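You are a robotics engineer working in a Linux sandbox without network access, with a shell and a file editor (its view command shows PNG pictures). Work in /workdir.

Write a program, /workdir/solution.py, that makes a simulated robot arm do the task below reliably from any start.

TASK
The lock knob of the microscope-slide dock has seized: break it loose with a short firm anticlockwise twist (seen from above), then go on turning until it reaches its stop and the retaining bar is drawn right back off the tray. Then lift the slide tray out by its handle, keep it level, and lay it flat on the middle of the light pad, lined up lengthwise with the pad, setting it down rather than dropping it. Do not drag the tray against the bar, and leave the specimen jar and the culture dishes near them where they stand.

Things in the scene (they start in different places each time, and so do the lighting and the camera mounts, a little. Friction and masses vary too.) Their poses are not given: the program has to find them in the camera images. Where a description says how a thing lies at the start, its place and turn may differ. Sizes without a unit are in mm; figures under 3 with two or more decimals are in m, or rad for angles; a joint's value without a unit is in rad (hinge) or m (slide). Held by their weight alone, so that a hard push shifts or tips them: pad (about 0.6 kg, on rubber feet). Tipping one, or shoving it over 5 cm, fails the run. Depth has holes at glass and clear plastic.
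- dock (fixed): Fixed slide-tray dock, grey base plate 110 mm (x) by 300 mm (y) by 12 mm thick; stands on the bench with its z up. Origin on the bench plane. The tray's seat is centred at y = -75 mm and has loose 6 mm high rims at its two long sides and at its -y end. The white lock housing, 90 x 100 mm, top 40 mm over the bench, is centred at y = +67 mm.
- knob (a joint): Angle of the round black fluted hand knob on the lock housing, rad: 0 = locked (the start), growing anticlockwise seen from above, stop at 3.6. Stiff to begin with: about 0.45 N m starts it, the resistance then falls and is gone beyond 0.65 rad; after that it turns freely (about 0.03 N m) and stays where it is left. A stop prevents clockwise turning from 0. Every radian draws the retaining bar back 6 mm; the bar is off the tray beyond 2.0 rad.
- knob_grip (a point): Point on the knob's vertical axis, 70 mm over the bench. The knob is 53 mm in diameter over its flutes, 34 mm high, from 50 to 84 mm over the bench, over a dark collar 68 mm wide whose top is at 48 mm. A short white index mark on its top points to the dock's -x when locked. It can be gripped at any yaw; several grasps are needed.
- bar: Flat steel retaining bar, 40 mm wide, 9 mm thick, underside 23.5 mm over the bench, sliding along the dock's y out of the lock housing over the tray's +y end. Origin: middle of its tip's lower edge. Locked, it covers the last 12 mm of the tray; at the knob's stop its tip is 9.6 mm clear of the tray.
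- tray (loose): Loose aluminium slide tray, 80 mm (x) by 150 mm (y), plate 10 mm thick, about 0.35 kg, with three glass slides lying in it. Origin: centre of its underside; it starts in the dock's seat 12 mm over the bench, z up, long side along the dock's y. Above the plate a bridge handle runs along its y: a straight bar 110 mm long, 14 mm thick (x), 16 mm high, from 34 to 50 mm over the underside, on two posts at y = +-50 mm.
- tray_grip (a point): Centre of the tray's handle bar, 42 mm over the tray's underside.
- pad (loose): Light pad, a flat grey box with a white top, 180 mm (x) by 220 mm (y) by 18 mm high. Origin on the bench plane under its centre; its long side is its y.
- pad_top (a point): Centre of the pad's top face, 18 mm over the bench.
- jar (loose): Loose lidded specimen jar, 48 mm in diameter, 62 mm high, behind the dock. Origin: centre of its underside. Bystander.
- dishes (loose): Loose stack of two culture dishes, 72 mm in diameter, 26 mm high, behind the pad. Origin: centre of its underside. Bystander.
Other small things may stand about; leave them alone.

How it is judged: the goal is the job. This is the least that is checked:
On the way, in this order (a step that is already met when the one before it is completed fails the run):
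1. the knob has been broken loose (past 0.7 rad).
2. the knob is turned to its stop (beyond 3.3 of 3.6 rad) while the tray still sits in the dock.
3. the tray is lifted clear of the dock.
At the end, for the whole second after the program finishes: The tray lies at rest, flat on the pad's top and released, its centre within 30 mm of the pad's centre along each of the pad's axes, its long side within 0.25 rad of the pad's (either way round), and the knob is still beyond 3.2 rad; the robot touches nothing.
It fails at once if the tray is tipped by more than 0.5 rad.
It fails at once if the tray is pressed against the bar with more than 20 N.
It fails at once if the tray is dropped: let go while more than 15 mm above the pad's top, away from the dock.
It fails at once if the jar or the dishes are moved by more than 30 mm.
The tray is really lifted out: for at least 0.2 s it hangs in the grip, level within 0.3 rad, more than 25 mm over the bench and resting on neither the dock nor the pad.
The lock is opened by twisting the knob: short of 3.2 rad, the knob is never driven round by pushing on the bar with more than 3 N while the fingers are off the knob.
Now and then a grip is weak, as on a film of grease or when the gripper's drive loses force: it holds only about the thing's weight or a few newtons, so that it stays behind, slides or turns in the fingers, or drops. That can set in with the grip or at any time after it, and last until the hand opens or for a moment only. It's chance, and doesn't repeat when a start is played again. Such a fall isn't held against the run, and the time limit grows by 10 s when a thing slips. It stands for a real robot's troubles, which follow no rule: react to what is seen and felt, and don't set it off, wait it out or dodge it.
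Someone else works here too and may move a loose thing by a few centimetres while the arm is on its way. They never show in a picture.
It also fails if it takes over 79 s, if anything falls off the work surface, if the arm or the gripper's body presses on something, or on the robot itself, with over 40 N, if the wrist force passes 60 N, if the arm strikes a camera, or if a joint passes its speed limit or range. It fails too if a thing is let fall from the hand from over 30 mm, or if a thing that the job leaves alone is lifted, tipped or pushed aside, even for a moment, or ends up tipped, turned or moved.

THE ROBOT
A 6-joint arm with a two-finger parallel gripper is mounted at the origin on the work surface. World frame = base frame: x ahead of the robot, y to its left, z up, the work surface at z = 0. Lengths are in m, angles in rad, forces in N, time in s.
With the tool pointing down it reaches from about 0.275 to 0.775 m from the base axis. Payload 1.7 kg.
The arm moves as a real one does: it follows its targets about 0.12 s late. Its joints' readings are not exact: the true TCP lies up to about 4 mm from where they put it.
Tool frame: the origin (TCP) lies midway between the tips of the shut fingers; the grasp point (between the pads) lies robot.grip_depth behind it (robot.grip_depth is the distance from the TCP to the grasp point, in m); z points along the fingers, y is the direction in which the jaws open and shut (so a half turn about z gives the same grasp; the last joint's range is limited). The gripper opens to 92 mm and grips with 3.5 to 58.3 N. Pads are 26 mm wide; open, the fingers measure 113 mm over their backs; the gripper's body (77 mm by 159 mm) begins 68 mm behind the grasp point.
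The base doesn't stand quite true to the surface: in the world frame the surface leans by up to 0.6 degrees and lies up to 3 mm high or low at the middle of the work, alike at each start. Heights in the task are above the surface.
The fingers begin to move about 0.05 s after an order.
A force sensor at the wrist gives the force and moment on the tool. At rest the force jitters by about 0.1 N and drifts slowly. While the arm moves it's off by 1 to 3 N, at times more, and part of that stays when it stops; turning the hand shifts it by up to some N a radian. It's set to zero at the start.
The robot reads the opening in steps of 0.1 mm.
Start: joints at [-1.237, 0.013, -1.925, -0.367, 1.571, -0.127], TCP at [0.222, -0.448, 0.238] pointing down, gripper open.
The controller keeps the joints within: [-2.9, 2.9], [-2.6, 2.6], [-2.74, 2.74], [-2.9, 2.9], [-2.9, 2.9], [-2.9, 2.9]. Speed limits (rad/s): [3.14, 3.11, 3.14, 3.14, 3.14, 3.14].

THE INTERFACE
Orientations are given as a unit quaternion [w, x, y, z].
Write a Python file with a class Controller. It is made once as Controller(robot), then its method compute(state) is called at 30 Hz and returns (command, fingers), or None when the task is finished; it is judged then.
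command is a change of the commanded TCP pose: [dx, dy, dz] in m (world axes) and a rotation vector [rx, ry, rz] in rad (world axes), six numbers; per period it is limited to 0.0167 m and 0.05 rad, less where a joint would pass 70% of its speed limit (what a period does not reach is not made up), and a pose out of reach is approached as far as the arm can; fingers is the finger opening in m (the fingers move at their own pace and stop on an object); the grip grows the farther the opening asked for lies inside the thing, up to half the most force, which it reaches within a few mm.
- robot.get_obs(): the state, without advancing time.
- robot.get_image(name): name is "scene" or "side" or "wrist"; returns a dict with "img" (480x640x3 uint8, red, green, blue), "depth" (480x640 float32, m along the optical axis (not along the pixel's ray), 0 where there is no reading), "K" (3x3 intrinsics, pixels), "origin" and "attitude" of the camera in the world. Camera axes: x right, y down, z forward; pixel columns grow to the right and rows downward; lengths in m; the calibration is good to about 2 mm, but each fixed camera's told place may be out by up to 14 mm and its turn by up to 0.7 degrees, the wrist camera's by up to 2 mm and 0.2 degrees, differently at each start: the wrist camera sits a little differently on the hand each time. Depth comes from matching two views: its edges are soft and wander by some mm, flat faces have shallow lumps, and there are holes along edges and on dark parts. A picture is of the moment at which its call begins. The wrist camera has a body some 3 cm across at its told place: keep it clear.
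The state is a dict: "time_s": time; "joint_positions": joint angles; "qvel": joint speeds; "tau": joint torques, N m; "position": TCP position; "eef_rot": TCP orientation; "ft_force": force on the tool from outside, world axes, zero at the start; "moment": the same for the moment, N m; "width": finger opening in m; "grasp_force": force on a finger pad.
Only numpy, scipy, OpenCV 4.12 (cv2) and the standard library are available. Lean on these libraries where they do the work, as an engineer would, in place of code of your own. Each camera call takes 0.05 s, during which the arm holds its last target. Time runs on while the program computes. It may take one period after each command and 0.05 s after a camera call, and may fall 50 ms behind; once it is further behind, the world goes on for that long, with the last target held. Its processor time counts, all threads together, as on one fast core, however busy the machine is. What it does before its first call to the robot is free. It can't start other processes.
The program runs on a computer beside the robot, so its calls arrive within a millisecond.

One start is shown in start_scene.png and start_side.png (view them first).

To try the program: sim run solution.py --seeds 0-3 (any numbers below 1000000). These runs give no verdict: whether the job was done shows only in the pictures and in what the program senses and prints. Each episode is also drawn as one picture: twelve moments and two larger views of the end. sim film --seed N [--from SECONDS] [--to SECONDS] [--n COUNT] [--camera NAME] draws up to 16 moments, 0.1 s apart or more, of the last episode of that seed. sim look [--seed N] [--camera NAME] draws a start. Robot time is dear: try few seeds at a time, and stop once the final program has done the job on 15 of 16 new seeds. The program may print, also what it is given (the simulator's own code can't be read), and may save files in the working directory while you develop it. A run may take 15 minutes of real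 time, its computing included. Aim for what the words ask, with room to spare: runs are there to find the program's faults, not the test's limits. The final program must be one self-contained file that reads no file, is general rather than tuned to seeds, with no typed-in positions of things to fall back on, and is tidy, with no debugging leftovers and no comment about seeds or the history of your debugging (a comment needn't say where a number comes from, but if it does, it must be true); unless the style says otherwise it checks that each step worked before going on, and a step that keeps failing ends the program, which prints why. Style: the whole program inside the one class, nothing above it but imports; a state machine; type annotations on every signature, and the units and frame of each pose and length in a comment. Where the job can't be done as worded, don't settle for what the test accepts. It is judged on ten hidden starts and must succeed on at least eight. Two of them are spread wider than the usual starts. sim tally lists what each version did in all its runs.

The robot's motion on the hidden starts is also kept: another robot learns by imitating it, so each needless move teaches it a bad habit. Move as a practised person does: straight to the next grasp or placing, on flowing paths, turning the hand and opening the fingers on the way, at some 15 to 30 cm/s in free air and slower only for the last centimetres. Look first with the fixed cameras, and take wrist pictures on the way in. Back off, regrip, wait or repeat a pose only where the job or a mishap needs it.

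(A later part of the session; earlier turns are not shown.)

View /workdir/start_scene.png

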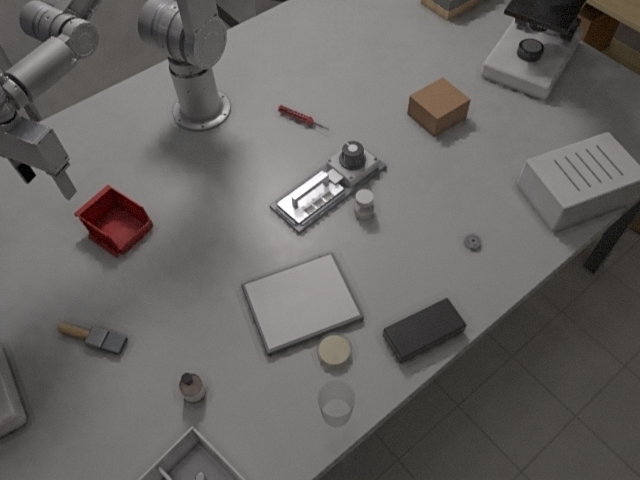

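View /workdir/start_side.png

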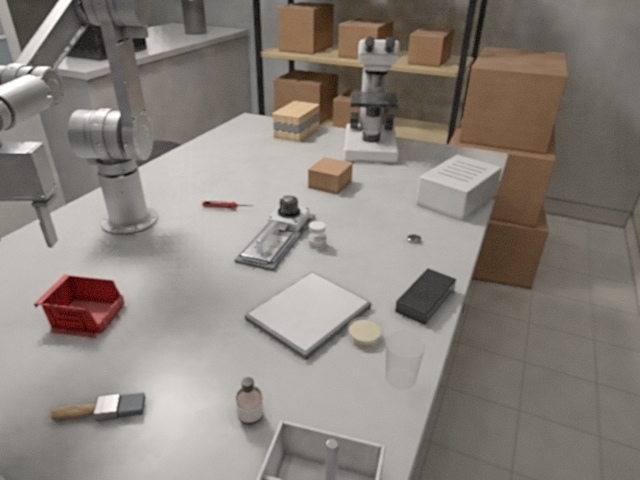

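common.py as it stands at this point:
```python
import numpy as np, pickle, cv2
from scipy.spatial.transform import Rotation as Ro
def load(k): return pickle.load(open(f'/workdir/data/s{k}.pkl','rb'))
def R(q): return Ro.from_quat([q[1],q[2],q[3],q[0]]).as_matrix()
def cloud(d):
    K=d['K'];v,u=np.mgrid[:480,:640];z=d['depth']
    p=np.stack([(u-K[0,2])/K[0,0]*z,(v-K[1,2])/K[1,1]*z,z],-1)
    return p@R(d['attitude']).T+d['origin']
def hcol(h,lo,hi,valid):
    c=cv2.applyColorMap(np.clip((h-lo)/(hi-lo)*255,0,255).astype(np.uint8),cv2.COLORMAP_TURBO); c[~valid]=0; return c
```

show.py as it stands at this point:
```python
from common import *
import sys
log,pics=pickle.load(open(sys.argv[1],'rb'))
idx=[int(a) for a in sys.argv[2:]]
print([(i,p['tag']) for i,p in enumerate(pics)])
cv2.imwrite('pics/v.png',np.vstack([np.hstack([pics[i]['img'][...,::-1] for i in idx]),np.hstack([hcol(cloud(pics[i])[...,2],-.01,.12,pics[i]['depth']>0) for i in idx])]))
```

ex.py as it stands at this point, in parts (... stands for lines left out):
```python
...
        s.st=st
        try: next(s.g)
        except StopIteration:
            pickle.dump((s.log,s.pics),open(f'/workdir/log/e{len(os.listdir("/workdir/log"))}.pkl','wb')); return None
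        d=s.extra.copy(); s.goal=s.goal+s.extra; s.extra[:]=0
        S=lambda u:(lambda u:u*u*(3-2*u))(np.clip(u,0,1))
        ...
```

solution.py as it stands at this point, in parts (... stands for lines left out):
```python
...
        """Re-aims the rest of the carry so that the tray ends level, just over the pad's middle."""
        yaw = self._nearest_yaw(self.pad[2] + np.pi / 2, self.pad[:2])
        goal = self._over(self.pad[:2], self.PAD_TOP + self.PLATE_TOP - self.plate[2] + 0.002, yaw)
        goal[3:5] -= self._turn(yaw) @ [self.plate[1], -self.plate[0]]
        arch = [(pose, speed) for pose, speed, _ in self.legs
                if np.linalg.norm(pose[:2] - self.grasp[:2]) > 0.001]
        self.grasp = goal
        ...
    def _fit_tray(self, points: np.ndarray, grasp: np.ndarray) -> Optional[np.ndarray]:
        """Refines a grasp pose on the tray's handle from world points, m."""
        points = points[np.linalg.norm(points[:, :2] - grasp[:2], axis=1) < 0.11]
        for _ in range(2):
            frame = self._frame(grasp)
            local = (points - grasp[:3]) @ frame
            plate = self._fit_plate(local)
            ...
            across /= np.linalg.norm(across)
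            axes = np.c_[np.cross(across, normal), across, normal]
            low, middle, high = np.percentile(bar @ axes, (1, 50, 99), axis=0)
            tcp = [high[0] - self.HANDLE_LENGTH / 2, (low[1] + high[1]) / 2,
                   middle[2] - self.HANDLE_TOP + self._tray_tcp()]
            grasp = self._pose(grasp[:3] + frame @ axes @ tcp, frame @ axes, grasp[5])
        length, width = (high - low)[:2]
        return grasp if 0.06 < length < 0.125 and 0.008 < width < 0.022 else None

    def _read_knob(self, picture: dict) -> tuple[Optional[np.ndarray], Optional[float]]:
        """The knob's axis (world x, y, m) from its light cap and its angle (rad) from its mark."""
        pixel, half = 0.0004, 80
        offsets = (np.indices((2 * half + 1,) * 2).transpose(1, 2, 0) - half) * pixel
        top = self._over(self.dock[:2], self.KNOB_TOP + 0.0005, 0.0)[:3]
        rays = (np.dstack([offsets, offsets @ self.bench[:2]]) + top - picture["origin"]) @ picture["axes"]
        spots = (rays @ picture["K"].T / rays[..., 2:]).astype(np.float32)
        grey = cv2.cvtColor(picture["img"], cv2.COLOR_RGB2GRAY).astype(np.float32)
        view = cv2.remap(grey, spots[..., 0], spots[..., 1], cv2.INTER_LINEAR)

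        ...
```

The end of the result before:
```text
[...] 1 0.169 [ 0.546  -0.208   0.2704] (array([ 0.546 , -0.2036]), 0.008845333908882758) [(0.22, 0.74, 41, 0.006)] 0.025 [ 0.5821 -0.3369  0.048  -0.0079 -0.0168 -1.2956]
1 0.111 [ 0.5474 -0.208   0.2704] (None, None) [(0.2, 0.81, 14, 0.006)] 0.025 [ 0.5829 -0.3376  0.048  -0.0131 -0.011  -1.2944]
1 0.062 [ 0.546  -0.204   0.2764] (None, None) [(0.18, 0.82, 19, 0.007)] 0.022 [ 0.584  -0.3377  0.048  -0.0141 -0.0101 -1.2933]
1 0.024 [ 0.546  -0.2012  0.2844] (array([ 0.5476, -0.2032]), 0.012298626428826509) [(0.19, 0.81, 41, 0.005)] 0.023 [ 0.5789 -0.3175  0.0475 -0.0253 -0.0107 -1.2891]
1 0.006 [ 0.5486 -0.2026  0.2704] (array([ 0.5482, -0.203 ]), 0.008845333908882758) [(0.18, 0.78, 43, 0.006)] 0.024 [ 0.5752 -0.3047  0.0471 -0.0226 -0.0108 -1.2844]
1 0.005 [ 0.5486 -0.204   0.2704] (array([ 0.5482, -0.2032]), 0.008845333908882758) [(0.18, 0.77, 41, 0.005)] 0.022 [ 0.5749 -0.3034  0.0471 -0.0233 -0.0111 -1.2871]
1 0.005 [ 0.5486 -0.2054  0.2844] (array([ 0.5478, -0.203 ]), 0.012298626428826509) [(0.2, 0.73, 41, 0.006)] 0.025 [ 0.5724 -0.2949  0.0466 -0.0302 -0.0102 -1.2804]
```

```bash
cd /workdir; python3 - <<'E'
s=open('solution.py').read()
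s=s.replace('''            tcp = [high[0] - self.HANDLE_LENGTH / 2, (low[1] + high[1]) / 2,
                   middle[2] - self.HANDLE_TOP + self._tray_tcp()]
            grasp = self._pose(grasp[:3] + frame @ axes @ tcp, frame @ axes, grasp[5])
        length, width = (high - low)[:2]
''','''            length, width = (high - low)[:2]
            tcp = np.r_[(low + high)[:2] / 2, middle[2] - self.HANDLE_TOP + self._tray_tcp()]
            # Any part of the handle that is out of view lies away from the middle of the view.
            away = np.sign(tcp[0] - (view - grasp[:3]) @ frame @ axes[:, 0])
            if length < self.HANDLE_LENGTH - 0.006:
                tcp[0] += away * (self.HANDLE_LENGTH - length) / 2
            grasp = self._pose(grasp[:3] + frame @ axes @ tcp, frame @ axes, grasp[5])
        level = self._over(grasp[:2], 0.0, 0.0)[3:5]
        if np.linalg.norm(grasp[3:5] - level) < self.TILT_NOISE:
            grasp[3:5] = level
''')
s=s.replace('''< 0.11]
        for _ in range(2):''','''< 0.11]
        view = self.hand[:3] + self._frame(self.hand) @ [0.025, 0.0, 0.0]
        for _ in range(2):''')
s=s.replace('''        goal[3:5] -= self._turn(yaw) @ [self.plate[1], -self.plate[0]]
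''','''        if np.hypot(*self.plate[:2]) > self.TILT_NOISE:
            goal[3:5] -= self._turn(yaw) @ [self.plate[1], -self.plate[0]]
''')
s=s.replace('''    MAX_TRIES''','''    TILT_NOISE = 0.03               # rad, a tilt of the tray that depth cannot tell from level
    MAX_TRIES''',1)
open('solution.py','w').write(s)
E
cat > devbase.py <<'E'
import numpy as np, pickle, os, time
np.set_printoptions(precision=4,suppress=True,linewidth=200)
def make(fault=None):
    ns={}; exec(compile(open('/workdir/solution.py').read(),'solution.py','exec'),ns); Base=ns['Controller']
    class Rec:
        def __init__(s,r,o): s.r=r; s.o=o; s.grip_depth=r.grip_depth
        def get_obs(s): return s.r.get_obs()
        def get_image(s,n):
            d=s.r.get_image(n); pickle.dump(('pic',dict(d,st=s.o.obs,tag=s.o.state,cam=n)),s.o.fh); return d
    class Dev(Base):
        def __init__(s,r):
            s.n=len(os.listdir('/workdir/log')); s.fh=open(f'/workdir/log/r{s.n}.pkl','wb',buffering=0); print('log',s.n); super().__init__(Rec(r,s)); s.last=None; s.mem={}
        def _read_knob(s,p):
            r=super()._read_knob(p); print(f"   {s.obs['time_s']:.2f} knob",r[0],r[1] and round(r[1],3),'hand',round(s.hand[5]-s.locked_yaw,3)); return r
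        def _find_pad(s,p,n):
            r=super()._find_pad(p,n); print(f"   {s.obs['time_s']:.2f} pad",r,s.mf,'plate',s.plate); return r
        def _find_dock(s,p,n):
            r=super()._find_dock(p,n); print(f"   {s.obs['time_s']:.2f} dock",r,s.mf); return r
        def _fit_tray(s,p,g):
            r=super()._fit_tray(p,g); print(f"   {s.obs['time_s']:.2f} tray",r,'prior',g); return r
        def _match(s,*a):
            r=super()._match(*a); s.mf=np.round(r[1:],2); return r
        def compute(s,st):
            out=super().compute(st)
            if fault and out is not None: out=fault(s,st,out)
            if s.state!=s.last: print(f"{st['time_s']:.2f} {s.state}",s.sent); s.last=s.state
            pickle.dump(('log',dict(st,sent=s.sent.copy(),hand=s.hand.copy(),f=s.opening,tag=s.state,fz=s.force_zero,tz=s.torque_zero)),s.fh)
            return out
    return Dev
E
cat > dev.py <<'E'
import sys; sys.path.insert(0,'/workdir')
import devbase
class Controller(devbase.make()): pass
E
cat > rd.py <<'E'
from common import *
import sys
np.set_printoptions(precision=4,suppress=True,linewidth=220,floatmode='fixed',sign=' ')
def rd(n):
    f=open(f'/workdir/log/r{n}.pkl','rb');L=[];P=[]
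    while 1:
        try:k,d=pickle.load(f)
        except Exception:break
        (L if k=='log' else P).append(d)
    return L,P
if __name__=='__main__':
    L,P=rd(sys.argv[1]);a,b,st=float(sys.argv[2]),float(sys.argv[3]),int(sys.argv[4])
    for l in [l for l in L if a<=l['time_s']<=b][::st]:
        F=l['ft_force']-l['fz']
        print(f"{l['time_s']:.2f} {l['tag'][:10]:10s}",(l['hand'][:3]*1000).round(1).tolist(),f"{l['hand'][5]:.3f}",'d',((l['sent']-l['hand'])[:3]*1000).round(1).tolist(),f"{l['sent'][5]-l['hand'][5]:.3f}",'F',F.round(1).tolist(),f"M {l['moment'][2]-l['tz']:.2f} f {l['f']*1000:.1f} w {l['width']*1000:.1f} g {l['grasp_force']:.1f}")
E
sim run dev.py --seeds 1
```

```text
seed 1: ran (20.72 s)
  peaks (forces smoothed over 0.04 s; joint_speed as a share of its limit): {'wrist_N': 25.95, 'joint_speed': 0.46}
  printed:
    log 2
       0.00 dock [ 0.5514 -0.2012  0.2444] [0.34 0.95]
       0.00 pad [ 0.5728  0.2734 -0.0628] [0.2  0.99] plate [0. 0. 0.]
    0.00 reach_knob [ 0.2223 -0.4476  0.2379  0.0012  0.0004 -1.1101]
       1.43 dock [ 0.5432 -0.208   0.2844] [0.21 0.74]
       1.43 knob [ 0.5444 -0.2032] 0.012 hand -1.53
       1.92 dock [ 0.5446 -0.2026  0.2844] [0.18 0.83]
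       1.92 knob [ 0.5458 -0.203 ] -0.005 hand -1.726
    2.77 grip_knob [ 0.5458 -0.203   0.0634 -0.0151 -0.0025 -1.7848]
    3.37 turn_knob [ 0.546  -0.2031  0.0633 -0.0151 -0.0025 -1.7846]
       4.17 knob [ 0.5454 -0.2026] 0.449 hand 0.435
       5.18 knob [ 0.5446 -0.2038] 1.583 hand 1.598
       6.20 knob [ 0.5458 -0.205 ] 2.892 hand 2.876
    7.22 release_knob [ 0.5461 -0.2069  0.0642 -0.0151 -0.0025  1.8425]
       7.35 knob [ 0.5466 -0.205 ] 3.608 hand 3.642
    7.35 reach_tray [ 0.5461 -0.2069  0.0649 -0.0151 -0.0025  1.8425]
       8.33 tray [ 0.5832 -0.3422  0.0472 -0.0175  0.0013  1.8391] prior [ 0.5864 -0.3413  0.0485 -0.0151 -0.0025  1.8552]
    9.22 grip_tray [ 0.5832 -0.3422  0.0472 -0.0175  0.0013  1.8391]
    9.88 carry [ 0.5832 -0.3422  0.0472 -0.0175  0.0013  1.8391]
    10.4 s: the tray slipped out of the grip; trying again.
    10.45 find_tray [ 0.5832 -0.3422  0.0938 -0.0175  0.0013  1.8391]
       11.25 tray [ 0.582  -0.3426  0.0467 -0.0178  0.0018  1.8429] prior [ 0.5832 -0.3428  0.0513 -0.0178  0.0018  1.8308]
    11.25 reach_tray [ 0.5831 -0.3422  0.1049 -0.0175  0.0013  1.8394]
       11.33 tray [ 0.582  -0.3425  0.0469 -0.0176  0.0016  1.8419] prior [ 0.582  -0.3426  0.0467 -0.0178  0.0018  1.8429]
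    12.25 grip_tray [ 0.582  -0.3425  0.0469 -0.0176  0.0016  1.8419]
    12.92 carry [ 0.582  -0.3426  0.0469 -0.0176  0.0016  1.8419]
       15.75 pad [ 0.5688  0.1986 -0.0348] [0.19 0.57] plate [ 0.      0.     -0.0195]
       15.97 pad [ 0.5728  0.2172 -0.0088] [0.17 0.63] plate [-0.0095 -0.0076 -0.0196]
       16.75 pad [ 0.5728  0.264  -0.0348] [0.11 0.62] plate [-0.0094 -0.0073 -0.0196]
    17.90 set_down [ 0.5728  0.264   0.0495 -0.0112 -0.0022  1.536 ]
    18.40 release_tray [ 0.5728  0.264   0.0471 -0.0112 -0.0022  1.536 ]
    18.57 withdraw [ 0.5728  0.264   0.0471 -0.0112 -0.0022  1.536 ]
       19.37 pad [ 0.5728  0.2706 -0.0608] [0.1  0.69] plate [-0.011  -0.0057 -0.0195]
       19.37 tray [ 0.5736  0.2644  0.0479 -0.0104 -0.0024  1.5354] prior [ 0.5728  0.264   0.0471 -0.0112 -0.0022  1.536 ]
    Done: the knob is at its stop and the tray lies on the pad.
    19.37 done [ 0.5728  0.264   0.1071 -0.0112 -0.0022  1.536 ]
seed 1 drawn, picture: /workdir/pics/film_16_1.png
1 run
```

View /workdir/pics/film_16_1.png

```bash
cd /workdir; python3 rd.py 2 2.5 7.6 2; echo; python3 rd.py 2 9.1 10.7 2; echo; python3 rd.py 2 12.3 17.8 5; echo;python3 rd.py 2 17.8 18.8 1
cat > show.py <<'E'
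from rd import *
L,pics=rd(sys.argv[1])
idx=[int(a) for a in sys.argv[2:]]
print([(i,p['tag'],round(p['st']['time_s'],2)) for i,p in enumerate(pics)])
if idx: cv2.imwrite('pics/v.png',np.vstack([np.hstack([pics[i]['img'][...,::-1] for i in idx]),np.hstack([hcol(cloud(pics[i])[...,2],-.01,.12,pics[i]['depth']>0) for i in idx])]))
E
python3 show.py 2 11 12 13
```

View /workdir/pics/v.png

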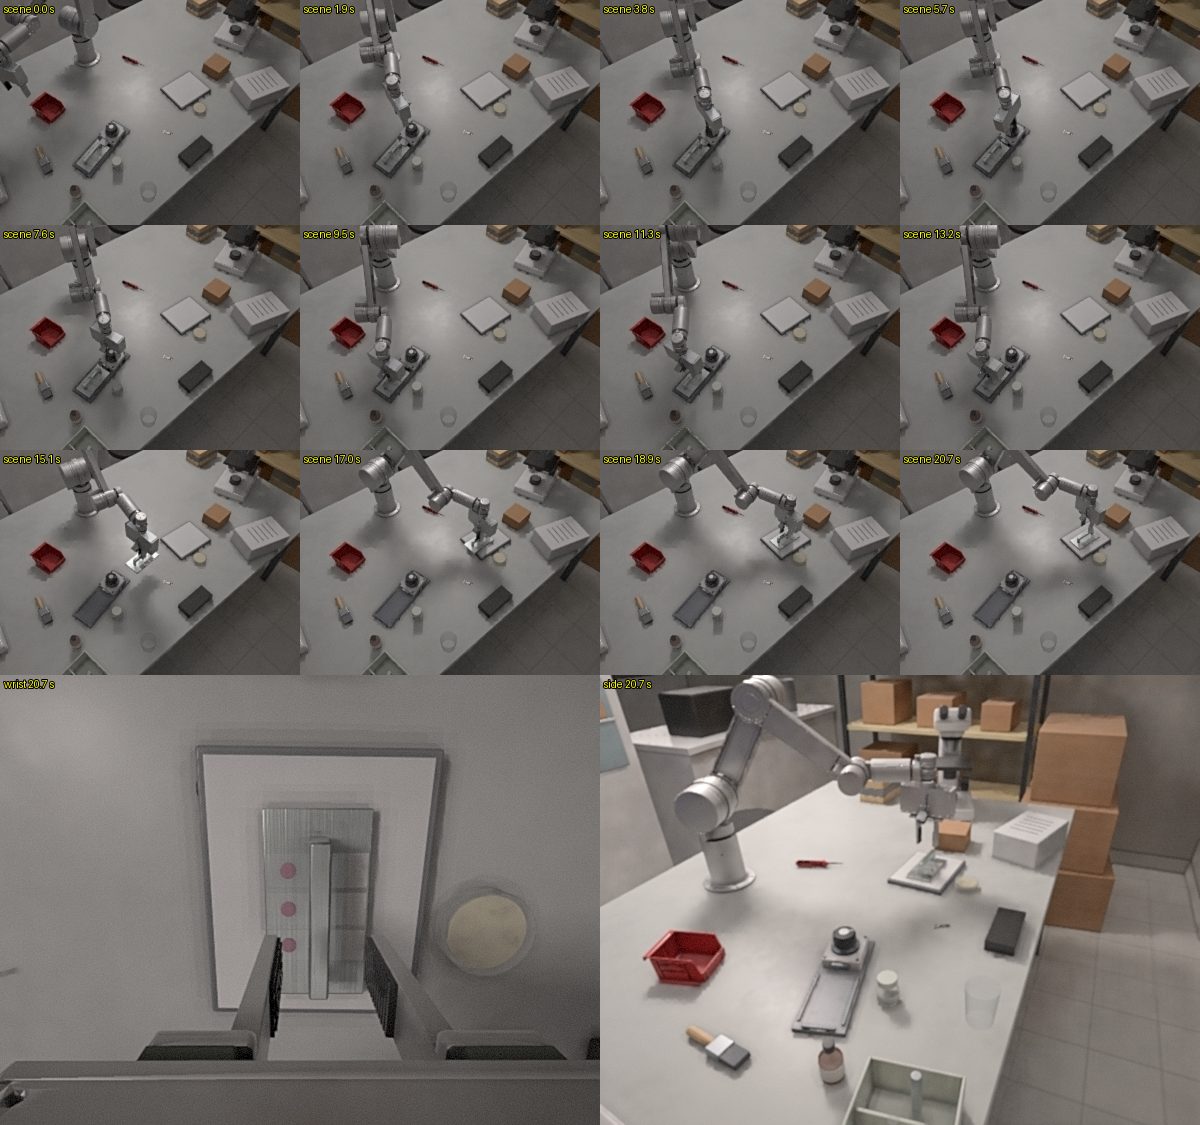

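```text
2.50 reach_knob [545.5, -204.0, 79.2] -1.786 d [0.1, 1.0, -11.9] 0.001 F [-0.9, 0.1, 0.2] M -0.03 f 72.0 w 72.1 g 0.0
2.57 reach_knob [545.6, -203.8, 73.8] -1.786 d [0.1, 0.8, -9.0] 0.001 F [-1.1, 0.0, -0.6] M -0.02 f 72.0 w 72.1 g 0.0
2.63 reach_knob [545.5, -203.5, 69.1] -1.785 d [0.3, 0.5, -5.4] 0.000 F [-1.1, -0.1, 0.3] M -0.03 f 72.0 w 72.1 g 0.0
2.70 reach_knob [545.4, -203.3, 65.8] -1.785 d [0.4, 0.3, -2.4] 0.000 F [-1.3, -0.7, 0.2] M -0.03 f 72.0 w 72.1 g 0.0
2.77 grip_knob  [545.5, -203.3, 64.2] -1.785 d [0.3, 0.3, -0.8] 0.000 F [0.0, 0.0, 0.0] M 0.00 f 72.0 w 72.1 g 0.0
2.83 grip_knob  [545.7, -203.3, 63.9] -1.785 d [0.1, 0.3, -0.6] 0.000 F [0.3, 0.1, -0.0] M -0.00 f 57.0 w 72.1 g 0.0
2.90 grip_knob  [545.9, -203.4, 64.1] -1.785 d [-0.0, 0.4, -0.7] -0.000 F [0.1, 0.1, 0.1] M 0.00 f 57.0 w 66.3 g 0.0
2.97 grip_knob  [545.9, -203.4, 64.1] -1.785 d [-0.1, 0.4, -0.8] -0.000 F [0.1, 0.0, 0.1] M -0.00 f 56.0 w 59.2 g 0.0
3.03 grip_knob  [545.9, -203.4, 64.1] -1.785 d [-0.1, 0.4, -0.8] -0.000 F [0.2, 0.1, 0.1] M -0.01 f 54.0 w 57.2 g 0.0
3.10 grip_knob  [545.9, -203.4, 64.1] -1.785 d [-0.1, 0.4, -0.8] -0.000 F [0.0, 0.0, 0.2] M -0.02 f 52.0 w 55.4 g 0.0
3.17 grip_knob  [545.9, -203.3, 64.1] -1.785 d [-0.1, 0.3, -0.8] -0.000 F [0.1, -0.0, 0.1] M -0.00 f 50.0 w 53.4 g 0.0
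3.23 grip_knob  [546.1, -203.3, 64.3] -1.785 d [-0.3, 0.3, -0.9] -0.000 F [6.0, -2.4, -4.8] M -0.01 f 48.0 w 51.6 g 29.2
3.30 grip_knob  [546.2, -203.4, 64.2] -1.785 d [-0.2, 0.3, -1.0] -0.000 F [4.0, -1.8, -1.3] M -0.02 f 46.0 w 51.6 g 29.1
3.37 turn_knob  [546.2, -203.4, 64.2] -1.785 d [-0.1, 0.3, -1.0] 0.000 F [3.8, -1.6, -0.5] M -0.02 f 44.0 w 51.6 g 29.1
3.43 turn_knob  [546.2, -203.4, 64.2] -1.785 d [-0.1, 0.3, -0.9] 0.004 F [3.3, -1.4, 1.2] M -0.01 f 44.0 w 51.6 g 29.1
3.50 turn_knob  [546.2, -203.4, 64.2] -1.785 d [-0.0, 0.2, -0.9] 0.018 F [3.1, -1.2, 2.4] M 0.01 f 44.0 w 51.6 g 29.1
3.57 turn_knob  [546.2, -203.4, 64.2] -1.781 d [0.0, 0.2, -0.8] 0.044 F [2.2, -1.1, 3.2] M -0.04 f 44.0 w 51.6 g 29.1
3.63 turn_knob  [546.2, -203.4, 64.2] -1.765 d [0.0, 0.2, -0.7] 0.074 F [1.7, -0.8, 4.4] M -0.04 f 44.0 w 51.6 g 29.1
3.70 turn_knob  [546.2, -203.4, 64.2] -1.739 d [0.1, 0.2, -0.7] 0.104 F [-0.1, -0.1, 5.4] M -0.48 f 44.0 w 51.6 g 29.1
3.77 turn_knob  [546.1, -203.4, 64.2] -1.698 d [0.1, 0.2, -0.5] 0.123 F [-1.9, 1.9, 6.8] M -0.59 f 44.0 w 51.6 g 29.1
3.83 turn_knob  [546.1, -203.4, 64.1] -1.646 d [0.0, 0.3, -0.4] 0.131 F [-6.3, 2.5, 9.2] M -0.55 f 44.0 w 51.6 g 29.1
3.90 turn_knob  [546.1, -203.4, 64.1] -1.589 d [-0.1, 0.3, -0.2] 0.134 F [-10.9, 3.5, 11.9] M -0.47 f 44.0 w 51.6 g 29.2
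3.97 turn_knob  [546.0, -203.4, 64.1] -1.530 d [-0.3, 0.4, 0.1] 0.135 F [-13.2, 4.9, 13.0] M -0.37 f 44.0 w 51.6 g 29.2
4.03 turn_knob  [545.9, -203.4, 64.1] -1.470 d [-0.5, 0.6, 0.4] 0.135 F [-14.7, 6.4, 16.5] M -0.26 f 44.0 w 51.6 g 29.2
4.10 turn_knob  [545.9, -203.5, 64.1] -1.410 d [-0.6, 0.7, 0.7] 0.135 F [-14.9, 5.4, 19.4] M -0.13 f 44.0 w 51.6 g 29.2
4.17 turn_knob  [545.8, -203.5, 64.1] -1.350 d [-0.8, 0.8, 1.0] 0.154 F [-14.1, 4.7, 20.0] M -0.01 f 44.0 w 51.6 g 29.2
4.28 turn_knob  [545.7, -203.5, 64.2] -1.262 d [-0.7, 0.8, 1.1] 0.143 F [-4.5, -0.5, 10.1] M 0.14 f 44.0 w 51.6 g 29.2
4.35 turn_knob  [545.6, -203.5, 64.2] -1.201 d [-0.7, 0.7, 1.2] 0.152 F [-2.1, -2.4, 8.4] M 0.22 f 44.0 w 51.6 g 29.1
4.42 turn_knob  [545.5, -203.4, 64.2] -1.135 d [-0.7, 0.6, 1.3] 0.163 F [1.6, -3.8, 3.8] M -0.05 f 44.0 w 51.6 g 29.1
4.48 turn_knob  [545.5, -203.5, 64.2] -1.063 d [-0.6, 0.6, 1.4] 0.173 F [0.1, -4.2, 4.1] M -0.03 f 44.0 w 51.6 g 29.1
4.55 turn_knob  [545.4, -203.5, 64.2] -0.987 d [-0.5, 0.5, 1.4] 0.180 F [1.4, -5.1, 4.0] M -0.04 f 44.0 w 51.6 g 29.1
4.62 turn_knob  [545.4, -203.5, 64.2] -0.908 d [-0.5, 0.5, 1.5] 0.184 F [-0.2, -5.4, 3.6] M -0.04 f 44.0 w 51.6 g 29.1
4.68 turn_knob  [545.3, -203.6, 64.2] -0.826 d [-0.4, 0.4, 1.5] 0.185 F [-0.7, -6.6, 2.8] M -0.04 f 44.0 w 51.6 g 29.1
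4.75 turn_knob  [545.3, -203.7, 64.2] -0.743 d [-0.4, 0.4, 1.6] 0.186 F [-1.2, -5.9, 3.7] M -0.03 f 44.0 w 51.6 g 29.1
4.82 turn_knob  [545.2, -203.7, 64.2] -0.660 d [-0.4, 0.4, 1.6] 0.186 F [-2.3, -6.4, 2.7] M -0.04 f 44.0 w 51.6 g 29.1
4.88 turn_knob  [545.2, -203.8, 64.2] -0.576 d [-0.4, 0.3, 1.7] 0.186 F [-2.1, -7.4, 2.8] M -0.03 f 44.0 w 51.6 g 29.1
4.95 turn_knob  [545.1, -203.8, 64.2] -0.493 d [-0.4, 0.2, 1.7] 0.186 F [-2.4, -8.8, 1.6] M -0.03 f 44.0 w 51.6 g 29.1
5.02 turn_knob  [545.1, -203.9, 64.2] -0.409 d [-0.4, 0.1, 1.8] 0.185 F [-1.6, -9.6, 2.3] M -0.02 f 44.0 w 51.6 g 29.1
5.08 turn_knob  [545.1, -204.0, 64.2] -0.326 d [-0.4, 0.0, 1.8] 0.185 F [-1.7, -8.9, 1.0] M -0.02 f 44.0 w 51.6 g 29.1
5.15 turn_knob  [545.0, -204.1, 64.2] -0.242 d [-0.3, -0.0, 1.8] 0.185 F [0.2, -9.0, 1.3] M -0.01 f 44.0 w 51.6 g 29.1
5.27 turn_knob  [545.0, -204.2, 64.2] -0.110 d [-0.3, 0.0, 1.8] 0.151 F [1.7, -8.3, -0.7] M 0.00 f 44.0 w 51.6 g 29.1
5.33 turn_knob  [545.0, -204.3, 64.3] -0.049 d [-0.3, -0.0, 1.8] 0.188 F [1.5, -9.2, -0.3] M -0.00 f 44.0 w 51.6 g 29.1
5.40 turn_knob  [545.0, -204.3, 64.3] 0.031 d [-0.2, -0.1, 1.8] 0.206 F [3.2, -9.7, -1.9] M 0.00 f 44.0 w 51.6 g 29.1
5.47 turn_knob  [544.9, -204.4, 64.3] 0.122 d [-0.1, -0.2, 1.7] 0.213 F [5.5, -9.4, -2.2] M 0.01 f 44.0 w 51.6 g 29.1
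5.53 turn_knob  [544.9, -204.5, 64.3] 0.217 d [0.1, -0.3, 1.6] 0.216 F [8.9, -9.9, -3.1] M 0.01 f 44.0 w 51.6 g 29.1
5.60 turn_knob  [544.9, -204.6, 64.3] 0.314 d [0.2, -0.4, 1.5] 0.212 F [9.5, -9.3, -6.9] M 0.03 f 44.0 w 51.6 g 29.1
5.67 turn_knob  [545.0, -204.7, 64.3] 0.411 d [0.4, -0.5, 1.3] 0.199 F [11.5, -11.2, -9.5] M 0.03 f 44.0 w 51.6 g 29.1
5.73 turn_knob  [545.0, -204.8, 64.4] 0.503 d [0.6, -0.5, 1.1] 0.190 F [11.8, -9.8, -12.4] M 0.04 f 44.0 w 51.6 g 29.1
5.80 turn_knob  [545.0, -204.9, 64.4] 0.589 d [0.7, -0.7, 0.8] 0.187 F [13.9, -11.3, -16.0] M 0.03 f 44.0 w 51.6 g 29.1
5.87 turn_knob  [545.1, -205.0, 64.4] 0.674 d [0.9, -0.8, 0.6] 0.185 F [12.9, -10.8, -15.4] M 0.03 f 44.0 w 51.6 g 29.1
5.93 turn_knob  [545.3, -205.0, 64.3] 0.758 d [0.9, -0.8, 0.5] 0.185 F [5.6, -7.4, -8.2] M 0.03 f 44.0 w 51.6 g 29.1
6.00 turn_knob  [545.4, -205.1, 64.3] 0.842 d [0.8, -0.9, 0.4] 0.184 F [0.2, -6.7, -3.2] M 0.02 f 44.0 w 51.6 g 29.1
6.07 turn_knob  [545.5, -205.2, 64.3] 0.925 d [0.7, -0.9, 0.4] 0.184 F [0.2, -5.5, -0.7] M 0.00 f 44.0 w 51.6 g 29.1
6.13 turn_knob  [545.5, -205.2, 64.3] 1.009 d [0.6, -0.9, 0.4] 0.184 F [-0.1, -3.9, -2.2] M 0.00 f 44.0 w 51.6 g 29.1
6.20 turn_knob  [545.6, -205.3, 64.3] 1.092 d [0.5, -0.9, 0.4] 0.191 F [-0.8, -3.5, -2.0] M 0.02 f 44.0 w 51.6 g 29.1
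6.32 turn_knob  [545.7, -205.3, 64.3] 1.211 d [0.4, -0.9, 0.3] 0.171 F [-0.4, -4.2, -3.2] M 0.02 f 44.0 w 51.6 g 29.1
6.38 turn_knob  [545.8, -205.3, 64.3] 1.282 d [0.4, -1.0, 0.2] 0.198 F [0.4, -4.3, -3.9] M 0.01 f 44.0 w 51.6 g 29.1
6.45 turn_knob  [545.9, -205.3, 64.3] 1.368 d [0.3, -1.1, 0.2] 0.197 F [1.8, -4.5, -4.2] M 0.01 f 44.0 w 51.6 g 29.1
6.52 turn_knob  [546.0, -205.4, 64.3] 1.459 d [0.2, -1.1, 0.1] 0.178 F [0.8, -4.6, -3.2] M 0.02 f 44.0 w 51.6 g 29.1
6.58 turn_knob  [546.0, -205.4, 64.3] 1.543 d [0.1, -1.2, 0.1] 0.149 F [-0.1, -3.6, -2.0] M 0.01 f 44.0 w 51.6 g 29.1
6.65 turn_knob  [546.1, -205.4, 64.3] 1.615 d [0.1, -1.2, 0.0] 0.112 F [0.2, -4.1, -2.2] M 0.01 f 44.0 w 51.6 g 29.1
6.72 turn_knob  [546.2, -205.4, 64.3] 1.672 d [-0.0, -1.3, 0.0] 0.076 F [-0.9, -4.5, -1.4] M 0.03 f 44.0 w 51.6 g 29.1
6.78 turn_knob  [546.2, -205.4, 64.3] 1.712 d [-0.1, -1.4, -0.0] 0.050 F [-1.0, -2.5, -1.9] M 0.02 f 44.0 w 51.6 g 29.1
6.85 turn_knob  [546.3, -205.4, 64.3] 1.739 d [-0.1, -1.4, -0.0] 0.037 F [-0.5, -2.2, -1.8] M 0.02 f 44.0 w 51.6 g 29.1
6.92 turn_knob  [546.3, -205.4, 64.3] 1.758 d [-0.1, -1.4, -0.1] 0.031 F [-1.3, -2.1, -1.3] M 0.03 f 44.0 w 51.6 g 29.1
6.98 turn_knob  [546.3, -205.4, 64.3] 1.774 d [-0.2, -1.5, -0.1] 0.028 F [-0.8, -2.4, -0.7] M 0.02 f 44.0 w 51.6 g 29.1
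7.05 turn_knob  [546.3, -205.4, 64.3] 1.788 d [-0.2, -1.5, -0.1] 0.028 F [-0.3, -2.4, -1.0] M 0.02 f 44.0 w 51.6 g 29.1
7.12 turn_knob  [546.3, -205.4, 64.3] 1.802 d [-0.2, -1.6, -0.1] 0.027 F [-1.2, -1.7, -0.4] M 0.02 f 44.0 w 51.6 g 29.1
7.18 turn_knob  [546.3, -205.3, 64.3] 1.815 d [-0.3, -1.6, -0.1] 0.027 F [-1.3, -2.1, -1.0] M 0.03 f 44.0 w 51.6 g 29.1
7.25 release_kn [546.3, -205.4, 64.3] 1.824 d [-0.3, -1.6, -0.1] 0.019 F [-0.2, 0.7, 0.4] M -0.70 f 72.0 w 51.6 g 29.1
7.32 release_kn [546.4, -204.9, 64.1] 1.838 d [-0.3, -2.1, 0.1] 0.004 F [0.2, 6.0, 0.7] M 0.81 f 72.0 w 52.6 g 0.0
7.43 reach_tray [546.4, -204.5, 63.9] 1.845 d [-0.3, -2.4, 1.9] -0.003 F [0.6, 0.4, -0.1] M -0.00 f 72.0 w 69.2 g 0.0
7.50 reach_tray [546.3, -204.7, 63.9] 1.846 d [-0.2, -2.0, 5.7] -0.003 F [0.6, 0.4, 0.2] M -0.01 f 72.0 w 71.3 g 0.0
7.57 reach_tray [545.6, -204.9, 63.6] 1.845 d [0.6, -1.5, 12.9] -0.003 F [0.3, 0.2, -0.8] M -0.00 f 72.0 w 71.8 g 0.0

9.12 reach_tray [583.3, -342.2, 50.3] 1.840 d [-0.1, -0.1, -3.1] -0.001 F [0.4, 0.3, -0.3] M -0.01 f 44.0 w 44.0 g 0.0
9.18 reach_tray [583.2, -342.2, 48.3] 1.840 d [0.0, -0.1, -1.1] -0.000 F [0.8, 0.5, -0.3] M -0.01 f 44.0 w 44.0 g 0.0
9.25 grip_tray  [583.2, -342.3, 47.7] 1.839 d [-0.0, 0.0, -0.6] -0.000 F [0.1, 0.1, -0.1] M 0.00 f 18.0 w 44.0 g 0.0
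9.32 grip_tray  [583.3, -342.4, 47.9] 1.839 d [-0.1, 0.2, -0.7] -0.000 F [-0.2, 0.2, -0.2] M -0.00 f 18.0 w 43.0 g 0.0
9.38 grip_tray  [583.4, -342.5, 47.9] 1.839 d [-0.2, 0.2, -0.8] -0.000 F [-0.3, 0.1, -0.1] M 0.00 f 18.0 w 31.3 g 0.0
9.45 grip_tray  [583.4, -342.5, 47.9] 1.839 d [-0.2, 0.3, -0.8] -0.000 F [-0.2, 0.1, -0.0] M -0.00 f 18.0 w 21.3 g 0.0
9.52 grip_tray  [583.4, -342.5, 47.9] 1.839 d [-0.2, 0.3, -0.8] -0.000 F [-0.2, 0.1, -0.0] M 0.00 f 16.0 w 18.9 g 0.0
9.58 grip_tray  [583.4, -342.5, 48.0] 1.839 d [-0.2, 0.3, -0.8] -0.000 F [-0.2, 0.1, -0.1] M -0.01 f 14.0 w 17.2 g 0.0
9.65 grip_tray  [583.4, -342.5, 48.0] 1.839 d [-0.2, 0.3, -0.8] -0.000 F [-0.2, 0.3, 0.1] M -0.00 f 12.0 w 15.4 g 0.3
9.72 grip_tray  [583.3, -342.7, 47.9] 1.839 d [-0.1, 0.4, -0.8] 0.000 F [-0.1, 0.4, -0.1] M -0.05 f 10.0 w 13.8 g 29.1
9.78 grip_tray  [583.3, -342.7, 47.9] 1.839 d [-0.1, 0.4, -0.8] 0.000 F [-0.1, 0.3, 0.0] M -0.02 f 8.0 w 13.8 g 29.1
9.85 grip_tray  [583.3, -342.7, 47.9] 1.839 d [-0.1, 0.4, -0.8] 0.000 F [-0.3, 0.3, 0.1] M -0.03 f 6.0 w 13.8 g 29.1
9.92 carry      [583.3, -342.7, 47.9] 1.839 d [-0.1, 0.5, -0.7] 0.000 F [-0.5, 0.0, 0.0] M 0.00 f 5.0 w 14.0 g 13.3
9.98 carry      [583.3, -342.7, 47.9] 1.839 d [-0.1, 0.5, 0.0] 0.000 F [0.4, -0.4, 0.2] M 0.01 f 5.0 w 14.0 g 10.4
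10.05 carry      [583.3, -342.7, 47.9] 1.839 d [-0.1, 0.5, 2.0] 0.000 F [0.3, -0.4, 0.2] M -0.01 f 5.0 w 14.0 g 10.3
10.12 carry      [583.3, -342.7, 47.9] 1.839 d [-0.1, 0.5, 6.0] 0.000 F [0.4, -0.5, 0.1] M 0.01 f 5.0 w 14.0 g 10.2
10.18 carry      [583.0, -342.4, 48.0] 1.839 d [0.2, 0.2, 12.1] 0.000 F [0.9, -0.2, -0.6] M -0.03 f 5.0 w 14.0 g 10.2
10.25 carry      [582.0, -341.8, 49.6] 1.839 d [1.1, -0.5, 18.8] 0.000 F [0.9, -0.1, -1.5] M -0.02 f 5.0 w 14.0 g 10.2
10.32 carry      [581.6, -341.4, 54.9] 1.839 d [1.6, -0.8, 23.1] 0.000 F [1.8, -1.0, -1.7] M -0.02 f 5.0 w 14.0 g 10.2
10.38 carry      [581.3, -341.2, 63.1] 1.839 d [1.9, -1.0, 25.4] 0.000 F [1.1, -0.3, -1.6] M -0.03 f 5.0 w 13.7 g 10.2
10.45 find_tray  [581.6, -341.4, 73.7] 1.839 d [1.6, -0.8, 20.1] 0.000 F [0.0, 0.0, 0.0] M 0.00 f 5.0 w 7.5 g 0.0
10.52 find_tray  [582.3, -342.0, 85.1] 1.839 d [0.9, -0.2, 8.7] 0.000 F [0.5, -1.6, -1.8] M 0.01 f 44.0 w 5.6 g 0.0
10.58 find_tray  [583.6, -342.9, 93.9] 1.839 d [-0.4, 0.7, -0.0] 0.000 F [0.4, 0.5, -0.6] M 0.00 f 44.0 w 11.3 g 0.0
10.65 find_tray  [584.0, -343.2, 96.6] 1.839 d [-0.8, 1.0, -2.7] 0.000 F [0.2, -0.2, -0.8] M 0.01 f 44.0 w 25.9 g 0.0

12.32 grip_tray  [581.9, -342.6, 47.3] 1.842 d [0.0, 0.1, -0.4] 0.000 F [0.1, -0.4, 0.1] M 0.01 f 18.0 w 44.0 g 0.0
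12.48 grip_tray  [582.1, -342.7, 47.5] 1.842 d [-0.1, 0.2, -0.6] 0.000 F [-0.0, -0.4, 0.4] M -0.00 f 18.0 w 21.3 g 0.0
12.65 grip_tray  [582.1, -342.7, 47.5] 1.842 d [-0.1, 0.2, -0.6] -0.000 F [0.0, -0.3, 0.4] M 0.00 f 13.0 w 16.4 g 0.0
12.82 grip_tray  [582.1, -342.8, 47.5] 1.842 d [-0.1, 0.2, -0.5] 0.000 F [0.4, -0.4, 0.1] M -0.01 f 8.0 w 13.8 g 29.1
12.98 carry      [582.1, -342.8, 47.5] 1.842 d [-0.1, 0.2, -0.2] 0.000 F [0.1, 0.0, -0.2] M -0.00 f 5.0 w 13.8 g 29.1
13.15 carry      [582.1, -342.8, 47.5] 1.842 d [-0.1, 0.2, 6.2] 0.000 F [0.0, -0.0, -0.1] M 0.00 f 5.0 w 13.8 g 29.1
13.32 carry      [580.3, -341.4, 51.0] 1.843 d [1.7, -1.2, 21.9] -0.001 F [5.0, 2.1, -7.0] M 0.21 f 5.0 w 13.8 g 29.2
13.48 carry      [580.0, -341.5, 72.7] 1.842 d [2.0, -1.1, 26.2] -0.001 F [-1.3, -0.9, -4.9] M 0.00 f 5.0 w 13.8 g 29.1
13.65 carry      [581.0, -342.2, 100.8] 1.842 d [1.0, 0.1, 24.5] -0.001 F [0.9, -0.1, -5.3] M -0.01 f 5.0 w 13.8 g 29.1
13.82 carry      [580.6, -341.9, 126.8] 1.840 d [1.2, 14.1, 16.4] -0.006 F [1.3, -1.7, -5.5] M -0.01 f 5.0 w 13.8 g 29.1
13.98 carry      [581.5, -328.2, 146.3] 1.824 d [-0.3, 38.8, -0.2] -0.011 F [0.3, -1.1, -2.1] M 0.01 f 5.0 w 13.8 g 29.1
14.15 carry      [579.7, -287.9, 146.8] 1.805 d [0.9, 41.9, -1.3] -0.016 F [1.5, -0.2, -3.8] M 0.01 f 5.0 w 13.8 g 29.1
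14.32 carry      [579.1, -244.2, 146.0] 1.783 d [0.8, 41.5, -1.3] -0.017 F [-0.1, 0.6, -4.0] M -0.00 f 5.0 w 13.8 g 29.2
14.48 carry      [578.7, -200.9, 145.4] 1.760 d [0.6, 41.6, -1.5] -0.017 F [-0.9, 1.3, -5.7] M 0.01 f 5.0 w 13.8 g 29.1
14.65 carry      [578.3, -157.7, 144.7] 1.736 d [0.3, 41.6, -2.3] -0.017 F [0.3, -0.6, -4.5] M 0.00 f 5.0 w 13.8 g 29.1
14.82 carry      [578.0, -114.5, 143.1] 1.713 d [-0.0, 41.4, -5.3] -0.017 F [0.2, -0.3, -4.7] M -0.00 f 5.0 w 13.8 g 29.2
14.98 carry      [577.6, -71.6, 138.3] 1.689 d [-0.3, 41.3, -7.4] -0.017 F [0.2, -0.9, -3.3] M 0.01 f 5.0 w 13.8 g 29.2
15.15 carry      [577.3, -28.9, 133.0] 1.666 d [-0.6, 41.3, -9.0] -0.017 F [0.1, -1.1, -5.1] M 0.01 f 5.0 w 13.8 g 29.1
15.32 carry      [577.6, 13.8, 128.4] 1.643 d [-1.6, 41.4, -11.4] -0.017 F [0.1, 1.0, -6.0] M 0.00 f 5.0 w 13.8 g 29.2
15.48 carry      [575.7, 56.6, 119.7] 1.620 d [-0.3, 41.4, -9.7] -0.017 F [0.0, -0.9, -4.0] M -0.00 f 5.0 w 13.8 g 29.1
15.65 carry      [574.7, 99.3, 112.1] 1.597 d [0.1, 41.5, -9.0] -0.017 F [-0.7, 0.4, -5.1] M 0.01 f 5.0 w 13.8 g 29.1
15.87 carry      [574.3, 150.6, 103.8] 1.571 d [-1.6, 42.2, -12.0] -0.023 F [-0.2, -1.4, -4.5] M 0.02 f 5.0 w 13.8 g 29.1
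16.08 carry      [572.3, 193.4, 90.7] 1.545 d [-3.1, 6.0, -20.0] -0.008 F [-1.3, 0.0, -6.2] M 0.01 f 5.0 w 13.8 g 29.2
16.25 carry      [571.3, 197.3, 73.7] 1.536 d [-1.7, 4.9, -14.2] 0.005 F [0.2, 0.6, -5.6] M 0.00 f 5.0 w 13.8 g 29.1
16.42 carry      [568.8, 200.5, 59.2] 1.540 d [2.0, 7.1, -3.3] 0.009 F [-0.1, -0.0, -5.4] M 0.01 f 5.0 w 13.8 g 29.2
16.58 carry      [570.7, 207.4, 56.3] 1.549 d [1.2, 5.8, -3.6] 0.007 F [0.2, 0.1, -4.7] M 0.01 f 5.0 w 13.8 g 29.1
16.75 carry      [572.2, 213.4, 53.3] 1.557 d [0.5, 4.6, -2.3] 0.004 F [0.1, 0.4, -4.2] M 0.00 f 5.0 w 13.8 g 29.2
16.97 carry      [573.0, 218.8, 52.4] 1.559 d [-0.2, 14.1, 10.0] -0.006 F [0.5, -1.1, -3.2] M 0.01 f 5.0 w 13.8 g 29.1
17.13 carry      [571.4, 235.4, 60.9] 1.549 d [1.4, 22.0, 14.6] -0.010 F [-0.1, 0.5, -5.5] M 0.01 f 5.0 w 13.8 g 29.1
17.30 carry      [574.6, 259.0, 76.5] 1.542 d [-1.8, 5.0, -12.4] -0.005 F [1.1, 0.6, -3.5] M 0.01 f 5.0 w 13.8 g 29.2
17.47 carry      [573.7, 264.2, 65.6] 1.537 d [-0.9, -0.2, -11.2] -0.001 F [1.2, 0.4, -4.8] M 0.01 f 5.0 w 13.8 g 29.1
17.63 carry      [572.5, 263.7, 53.3] 1.536 d [0.3, 0.3, -3.2] -0.000 F [0.1, 0.0, -5.1] M 0.02 f 5.0 w 13.8 g 29.1
17.80 carry      [573.0, 263.9, 50.7] 1.536 d [-0.2, 0.1, -1.2] -0.000 F [0.5, 0.5, -4.6] M 0.01 f 5.0 w 13.8 g 29.1

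17.80 carry      [573.0, 263.9, 50.7] 1.536 d [-0.2, 0.1, -1.2] -0.000 F [0.5, 0.5, -4.6] M 0.01 f 5.0 w 13.8 g 29.1
17.83 carry      [573.0, 263.9, 50.6] 1.536 d [-0.2, 0.1, -1.1] -0.000 F [0.5, 0.6, -4.5] M 0.01 f 5.0 w 13.8 g 29.2
17.87 carry      [573.1, 263.9, 50.5] 1.536 d [-0.3, 0.1, -1.0] -0.000 F [0.8, 0.5, -4.4] M 0.01 f 5.0 w 13.8 g 29.1
17.90 set_down   [573.1, 263.9, 50.5] 1.536 d [-0.3, 0.1, -1.0] -0.000 F [0.0, 0.0, 0.0] M 0.00 f 5.0 w 13.8 g 29.1
17.93 set_down   [573.1, 263.9, 50.5] 1.536 d [-0.3, 0.1, -1.0] -0.000 F [-0.1, 0.1, 0.1] M -0.01 f 5.0 w 13.8 g 29.1
17.97 set_down   [573.1, 263.9, 50.5] 1.536 d [-0.3, 0.1, -1.0] -0.000 F [-0.0, -0.0, 0.1] M -0.00 f 5.0 w 13.8 g 29.2
18.00 set_down   [573.1, 263.9, 50.5] 1.536 d [-0.3, 0.1, -1.1] -0.000 F [-0.1, -0.0, 0.2] M -0.00 f 5.0 w 13.8 g 29.2
18.03 set_down   [573.1, 263.9, 50.5] 1.536 d [-0.3, 0.1, -1.1] -0.000 F [-0.1, -0.1, 0.1] M -0.01 f 5.0 w 13.8 g 29.1
18.07 set_down   [573.1, 263.9, 50.5] 1.536 d [-0.3, 0.1, -1.2] -0.000 F [-0.1, -0.0, 0.2] M -0.01 f 5.0 w 13.8 g 29.1
18.10 set_down   [573.1, 263.9, 50.5] 1.536 d [-0.3, 0.1, -1.4] -0.000 F [-0.0, -0.1, 0.2] M -0.01 f 5.0 w 13.8 g 29.1
18.13 set_down   [573.1, 263.9, 50.4] 1.536 d [-0.3, 0.1, -1.5] -0.000 F [-0.1, -0.0, 0.2] M -0.00 f 5.0 w 13.8 g 29.1
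18.17 set_down   [573.0, 263.9, 50.3] 1.536 d [-0.2, 0.1, -1.6] -0.000 F [-0.2, -0.2, 0.3] M -0.00 f 5.0 w 13.8 g 29.1
18.20 set_down   [573.0, 263.9, 50.1] 1.536 d [-0.2, 0.1, -1.7] -0.000 F [0.1, -0.2, 0.3] M -0.01 f 5.0 w 13.8 g 29.2
18.23 set_down   [573.0, 263.9, 49.9] 1.536 d [-0.2, 0.1, -1.7] -0.000 F [-0.2, -0.3, 0.3] M -0.01 f 5.0 w 13.8 g 29.1
18.27 set_down   [572.9, 263.9, 49.6] 1.536 d [-0.1, 0.1, -1.7] -0.000 F [0.1, -0.3, 0.2] M -0.02 f 5.0 w 13.8 g 29.1
18.30 set_down   [572.9, 263.9, 49.4] 1.536 d [-0.1, 0.1, -1.7] -0.000 F [0.1, -0.2, 0.1] M -0.02 f 5.0 w 13.8 g 29.1
18.33 set_down   [572.9, 263.9, 49.1] 1.536 d [-0.1, 0.1, -1.7] -0.000 F [0.2, -0.4, 0.1] M -0.00 f 5.0 w 13.8 g 29.1
18.37 set_down   [572.9, 263.9, 48.8] 1.536 d [-0.1, 0.1, -1.7] -0.000 F [0.1, -0.5, 0.1] M -0.00 f 5.0 w 13.8 g 29.1
18.40 release_tr [572.9, 263.9, 48.5] 1.536 d [-0.1, 0.1, -1.4] -0.000 F [0.0, 0.0, 0.0] M 0.00 f 5.0 w 13.8 g 29.1
18.43 release_tr [573.0, 263.9, 48.5] 1.536 d [-0.2, 0.1, -1.4] -0.000 F [-3.2, -0.8, 3.9] M -0.01 f 44.0 w 13.8 g 29.2
18.47 release_tr [573.1, 264.0, 48.5] 1.536 d [-0.3, 0.0, -1.4] -0.000 F [-1.6, -0.0, 3.1] M 0.01 f 44.0 w 13.8 g 29.2
18.50 release_tr [573.2, 264.0, 48.5] 1.536 d [-0.4, 0.0, -1.4] -0.000 F [1.5, 1.4, 2.2] M 0.00 f 44.0 w 14.8 g 0.0
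18.53 release_tr [573.3, 264.0, 48.6] 1.536 d [-0.5, -0.0, -1.5] -0.000 F [1.1, 1.1, 2.3] M 0.00 f 44.0 w 19.6 g 0.0
18.57 withdraw   [573.4, 264.0, 48.5] 1.536 d [-0.6, -0.0, -1.4] -0.000 F [0.0, 0.0, 0.0] M 0.00 f 44.0 w 26.5 g 0.0
18.60 withdraw   [573.4, 264.0, 48.4] 1.536 d [-0.6, -0.0, -1.1] -0.000 F [0.1, 0.1, -0.2] M 0.00 f 44.0 w 34.3 g 0.0
18.63 withdraw   [573.3, 264.0, 48.4] 1.536 d [-0.5, -0.0, -0.6] -0.000 F [0.3, 0.1, -0.3] M 0.00 f 44.0 w 39.2 g 0.0
18.67 withdraw   [573.3, 264.0, 48.3] 1.536 d [-0.5, -0.0, 0.4] -0.000 F [0.3, -0.0, -0.3] M -0.00 f 44.0 w 41.6 g 0.0
18.70 withdraw   [573.3, 264.0, 48.3] 1.536 d [-0.5, -0.0, 2.0] -0.000 F [0.3, 0.1, -0.1] M -0.01 f 44.0 w 42.9 g 0.0
18.73 withdraw   [573.3, 264.0, 48.3] 1.536 d [-0.5, -0.0, 4.3] -0.000 F [0.3, -0.1, -0.2] M 0.00 f 44.0 w 43.4 g 0.0
18.77 withdraw   [573.3, 264.0, 48.3] 1.536 d [-0.5, -0.0, 7.3] -0.000 F [0.4, 0.2, 0.1] M 0.00 f 44.0 w 43.7 g 0.0
18.80 withdraw   [573.0, 263.9, 48.1] 1.536 d [-0.2, 0.1, 11.3] -0.000 F [0.5, 0.2, -0.3] M 0.00 f 44.0 w 43.9 g 0.0
[(0, 'survey', 0.0), (1, 'survey', 0.0), (2, 'reach_knob', 1.43), (3, 'reach_knob', 1.92), (4, 'turn_knob', 4.17), (5, 'turn_knob', 5.18), (6, 'turn_knob', 6.2), (7, 'release_knob', 7.35), (8, 'reach_tray', 8.33), (9, 'find_tray', 11.25), (10, 'reach_tray', 11.33), (11, 'carry', 15.75), (12, 'carry', 15.97), (13, 'carry', 16.75), (14, 'withdraw', 19.37)]
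```

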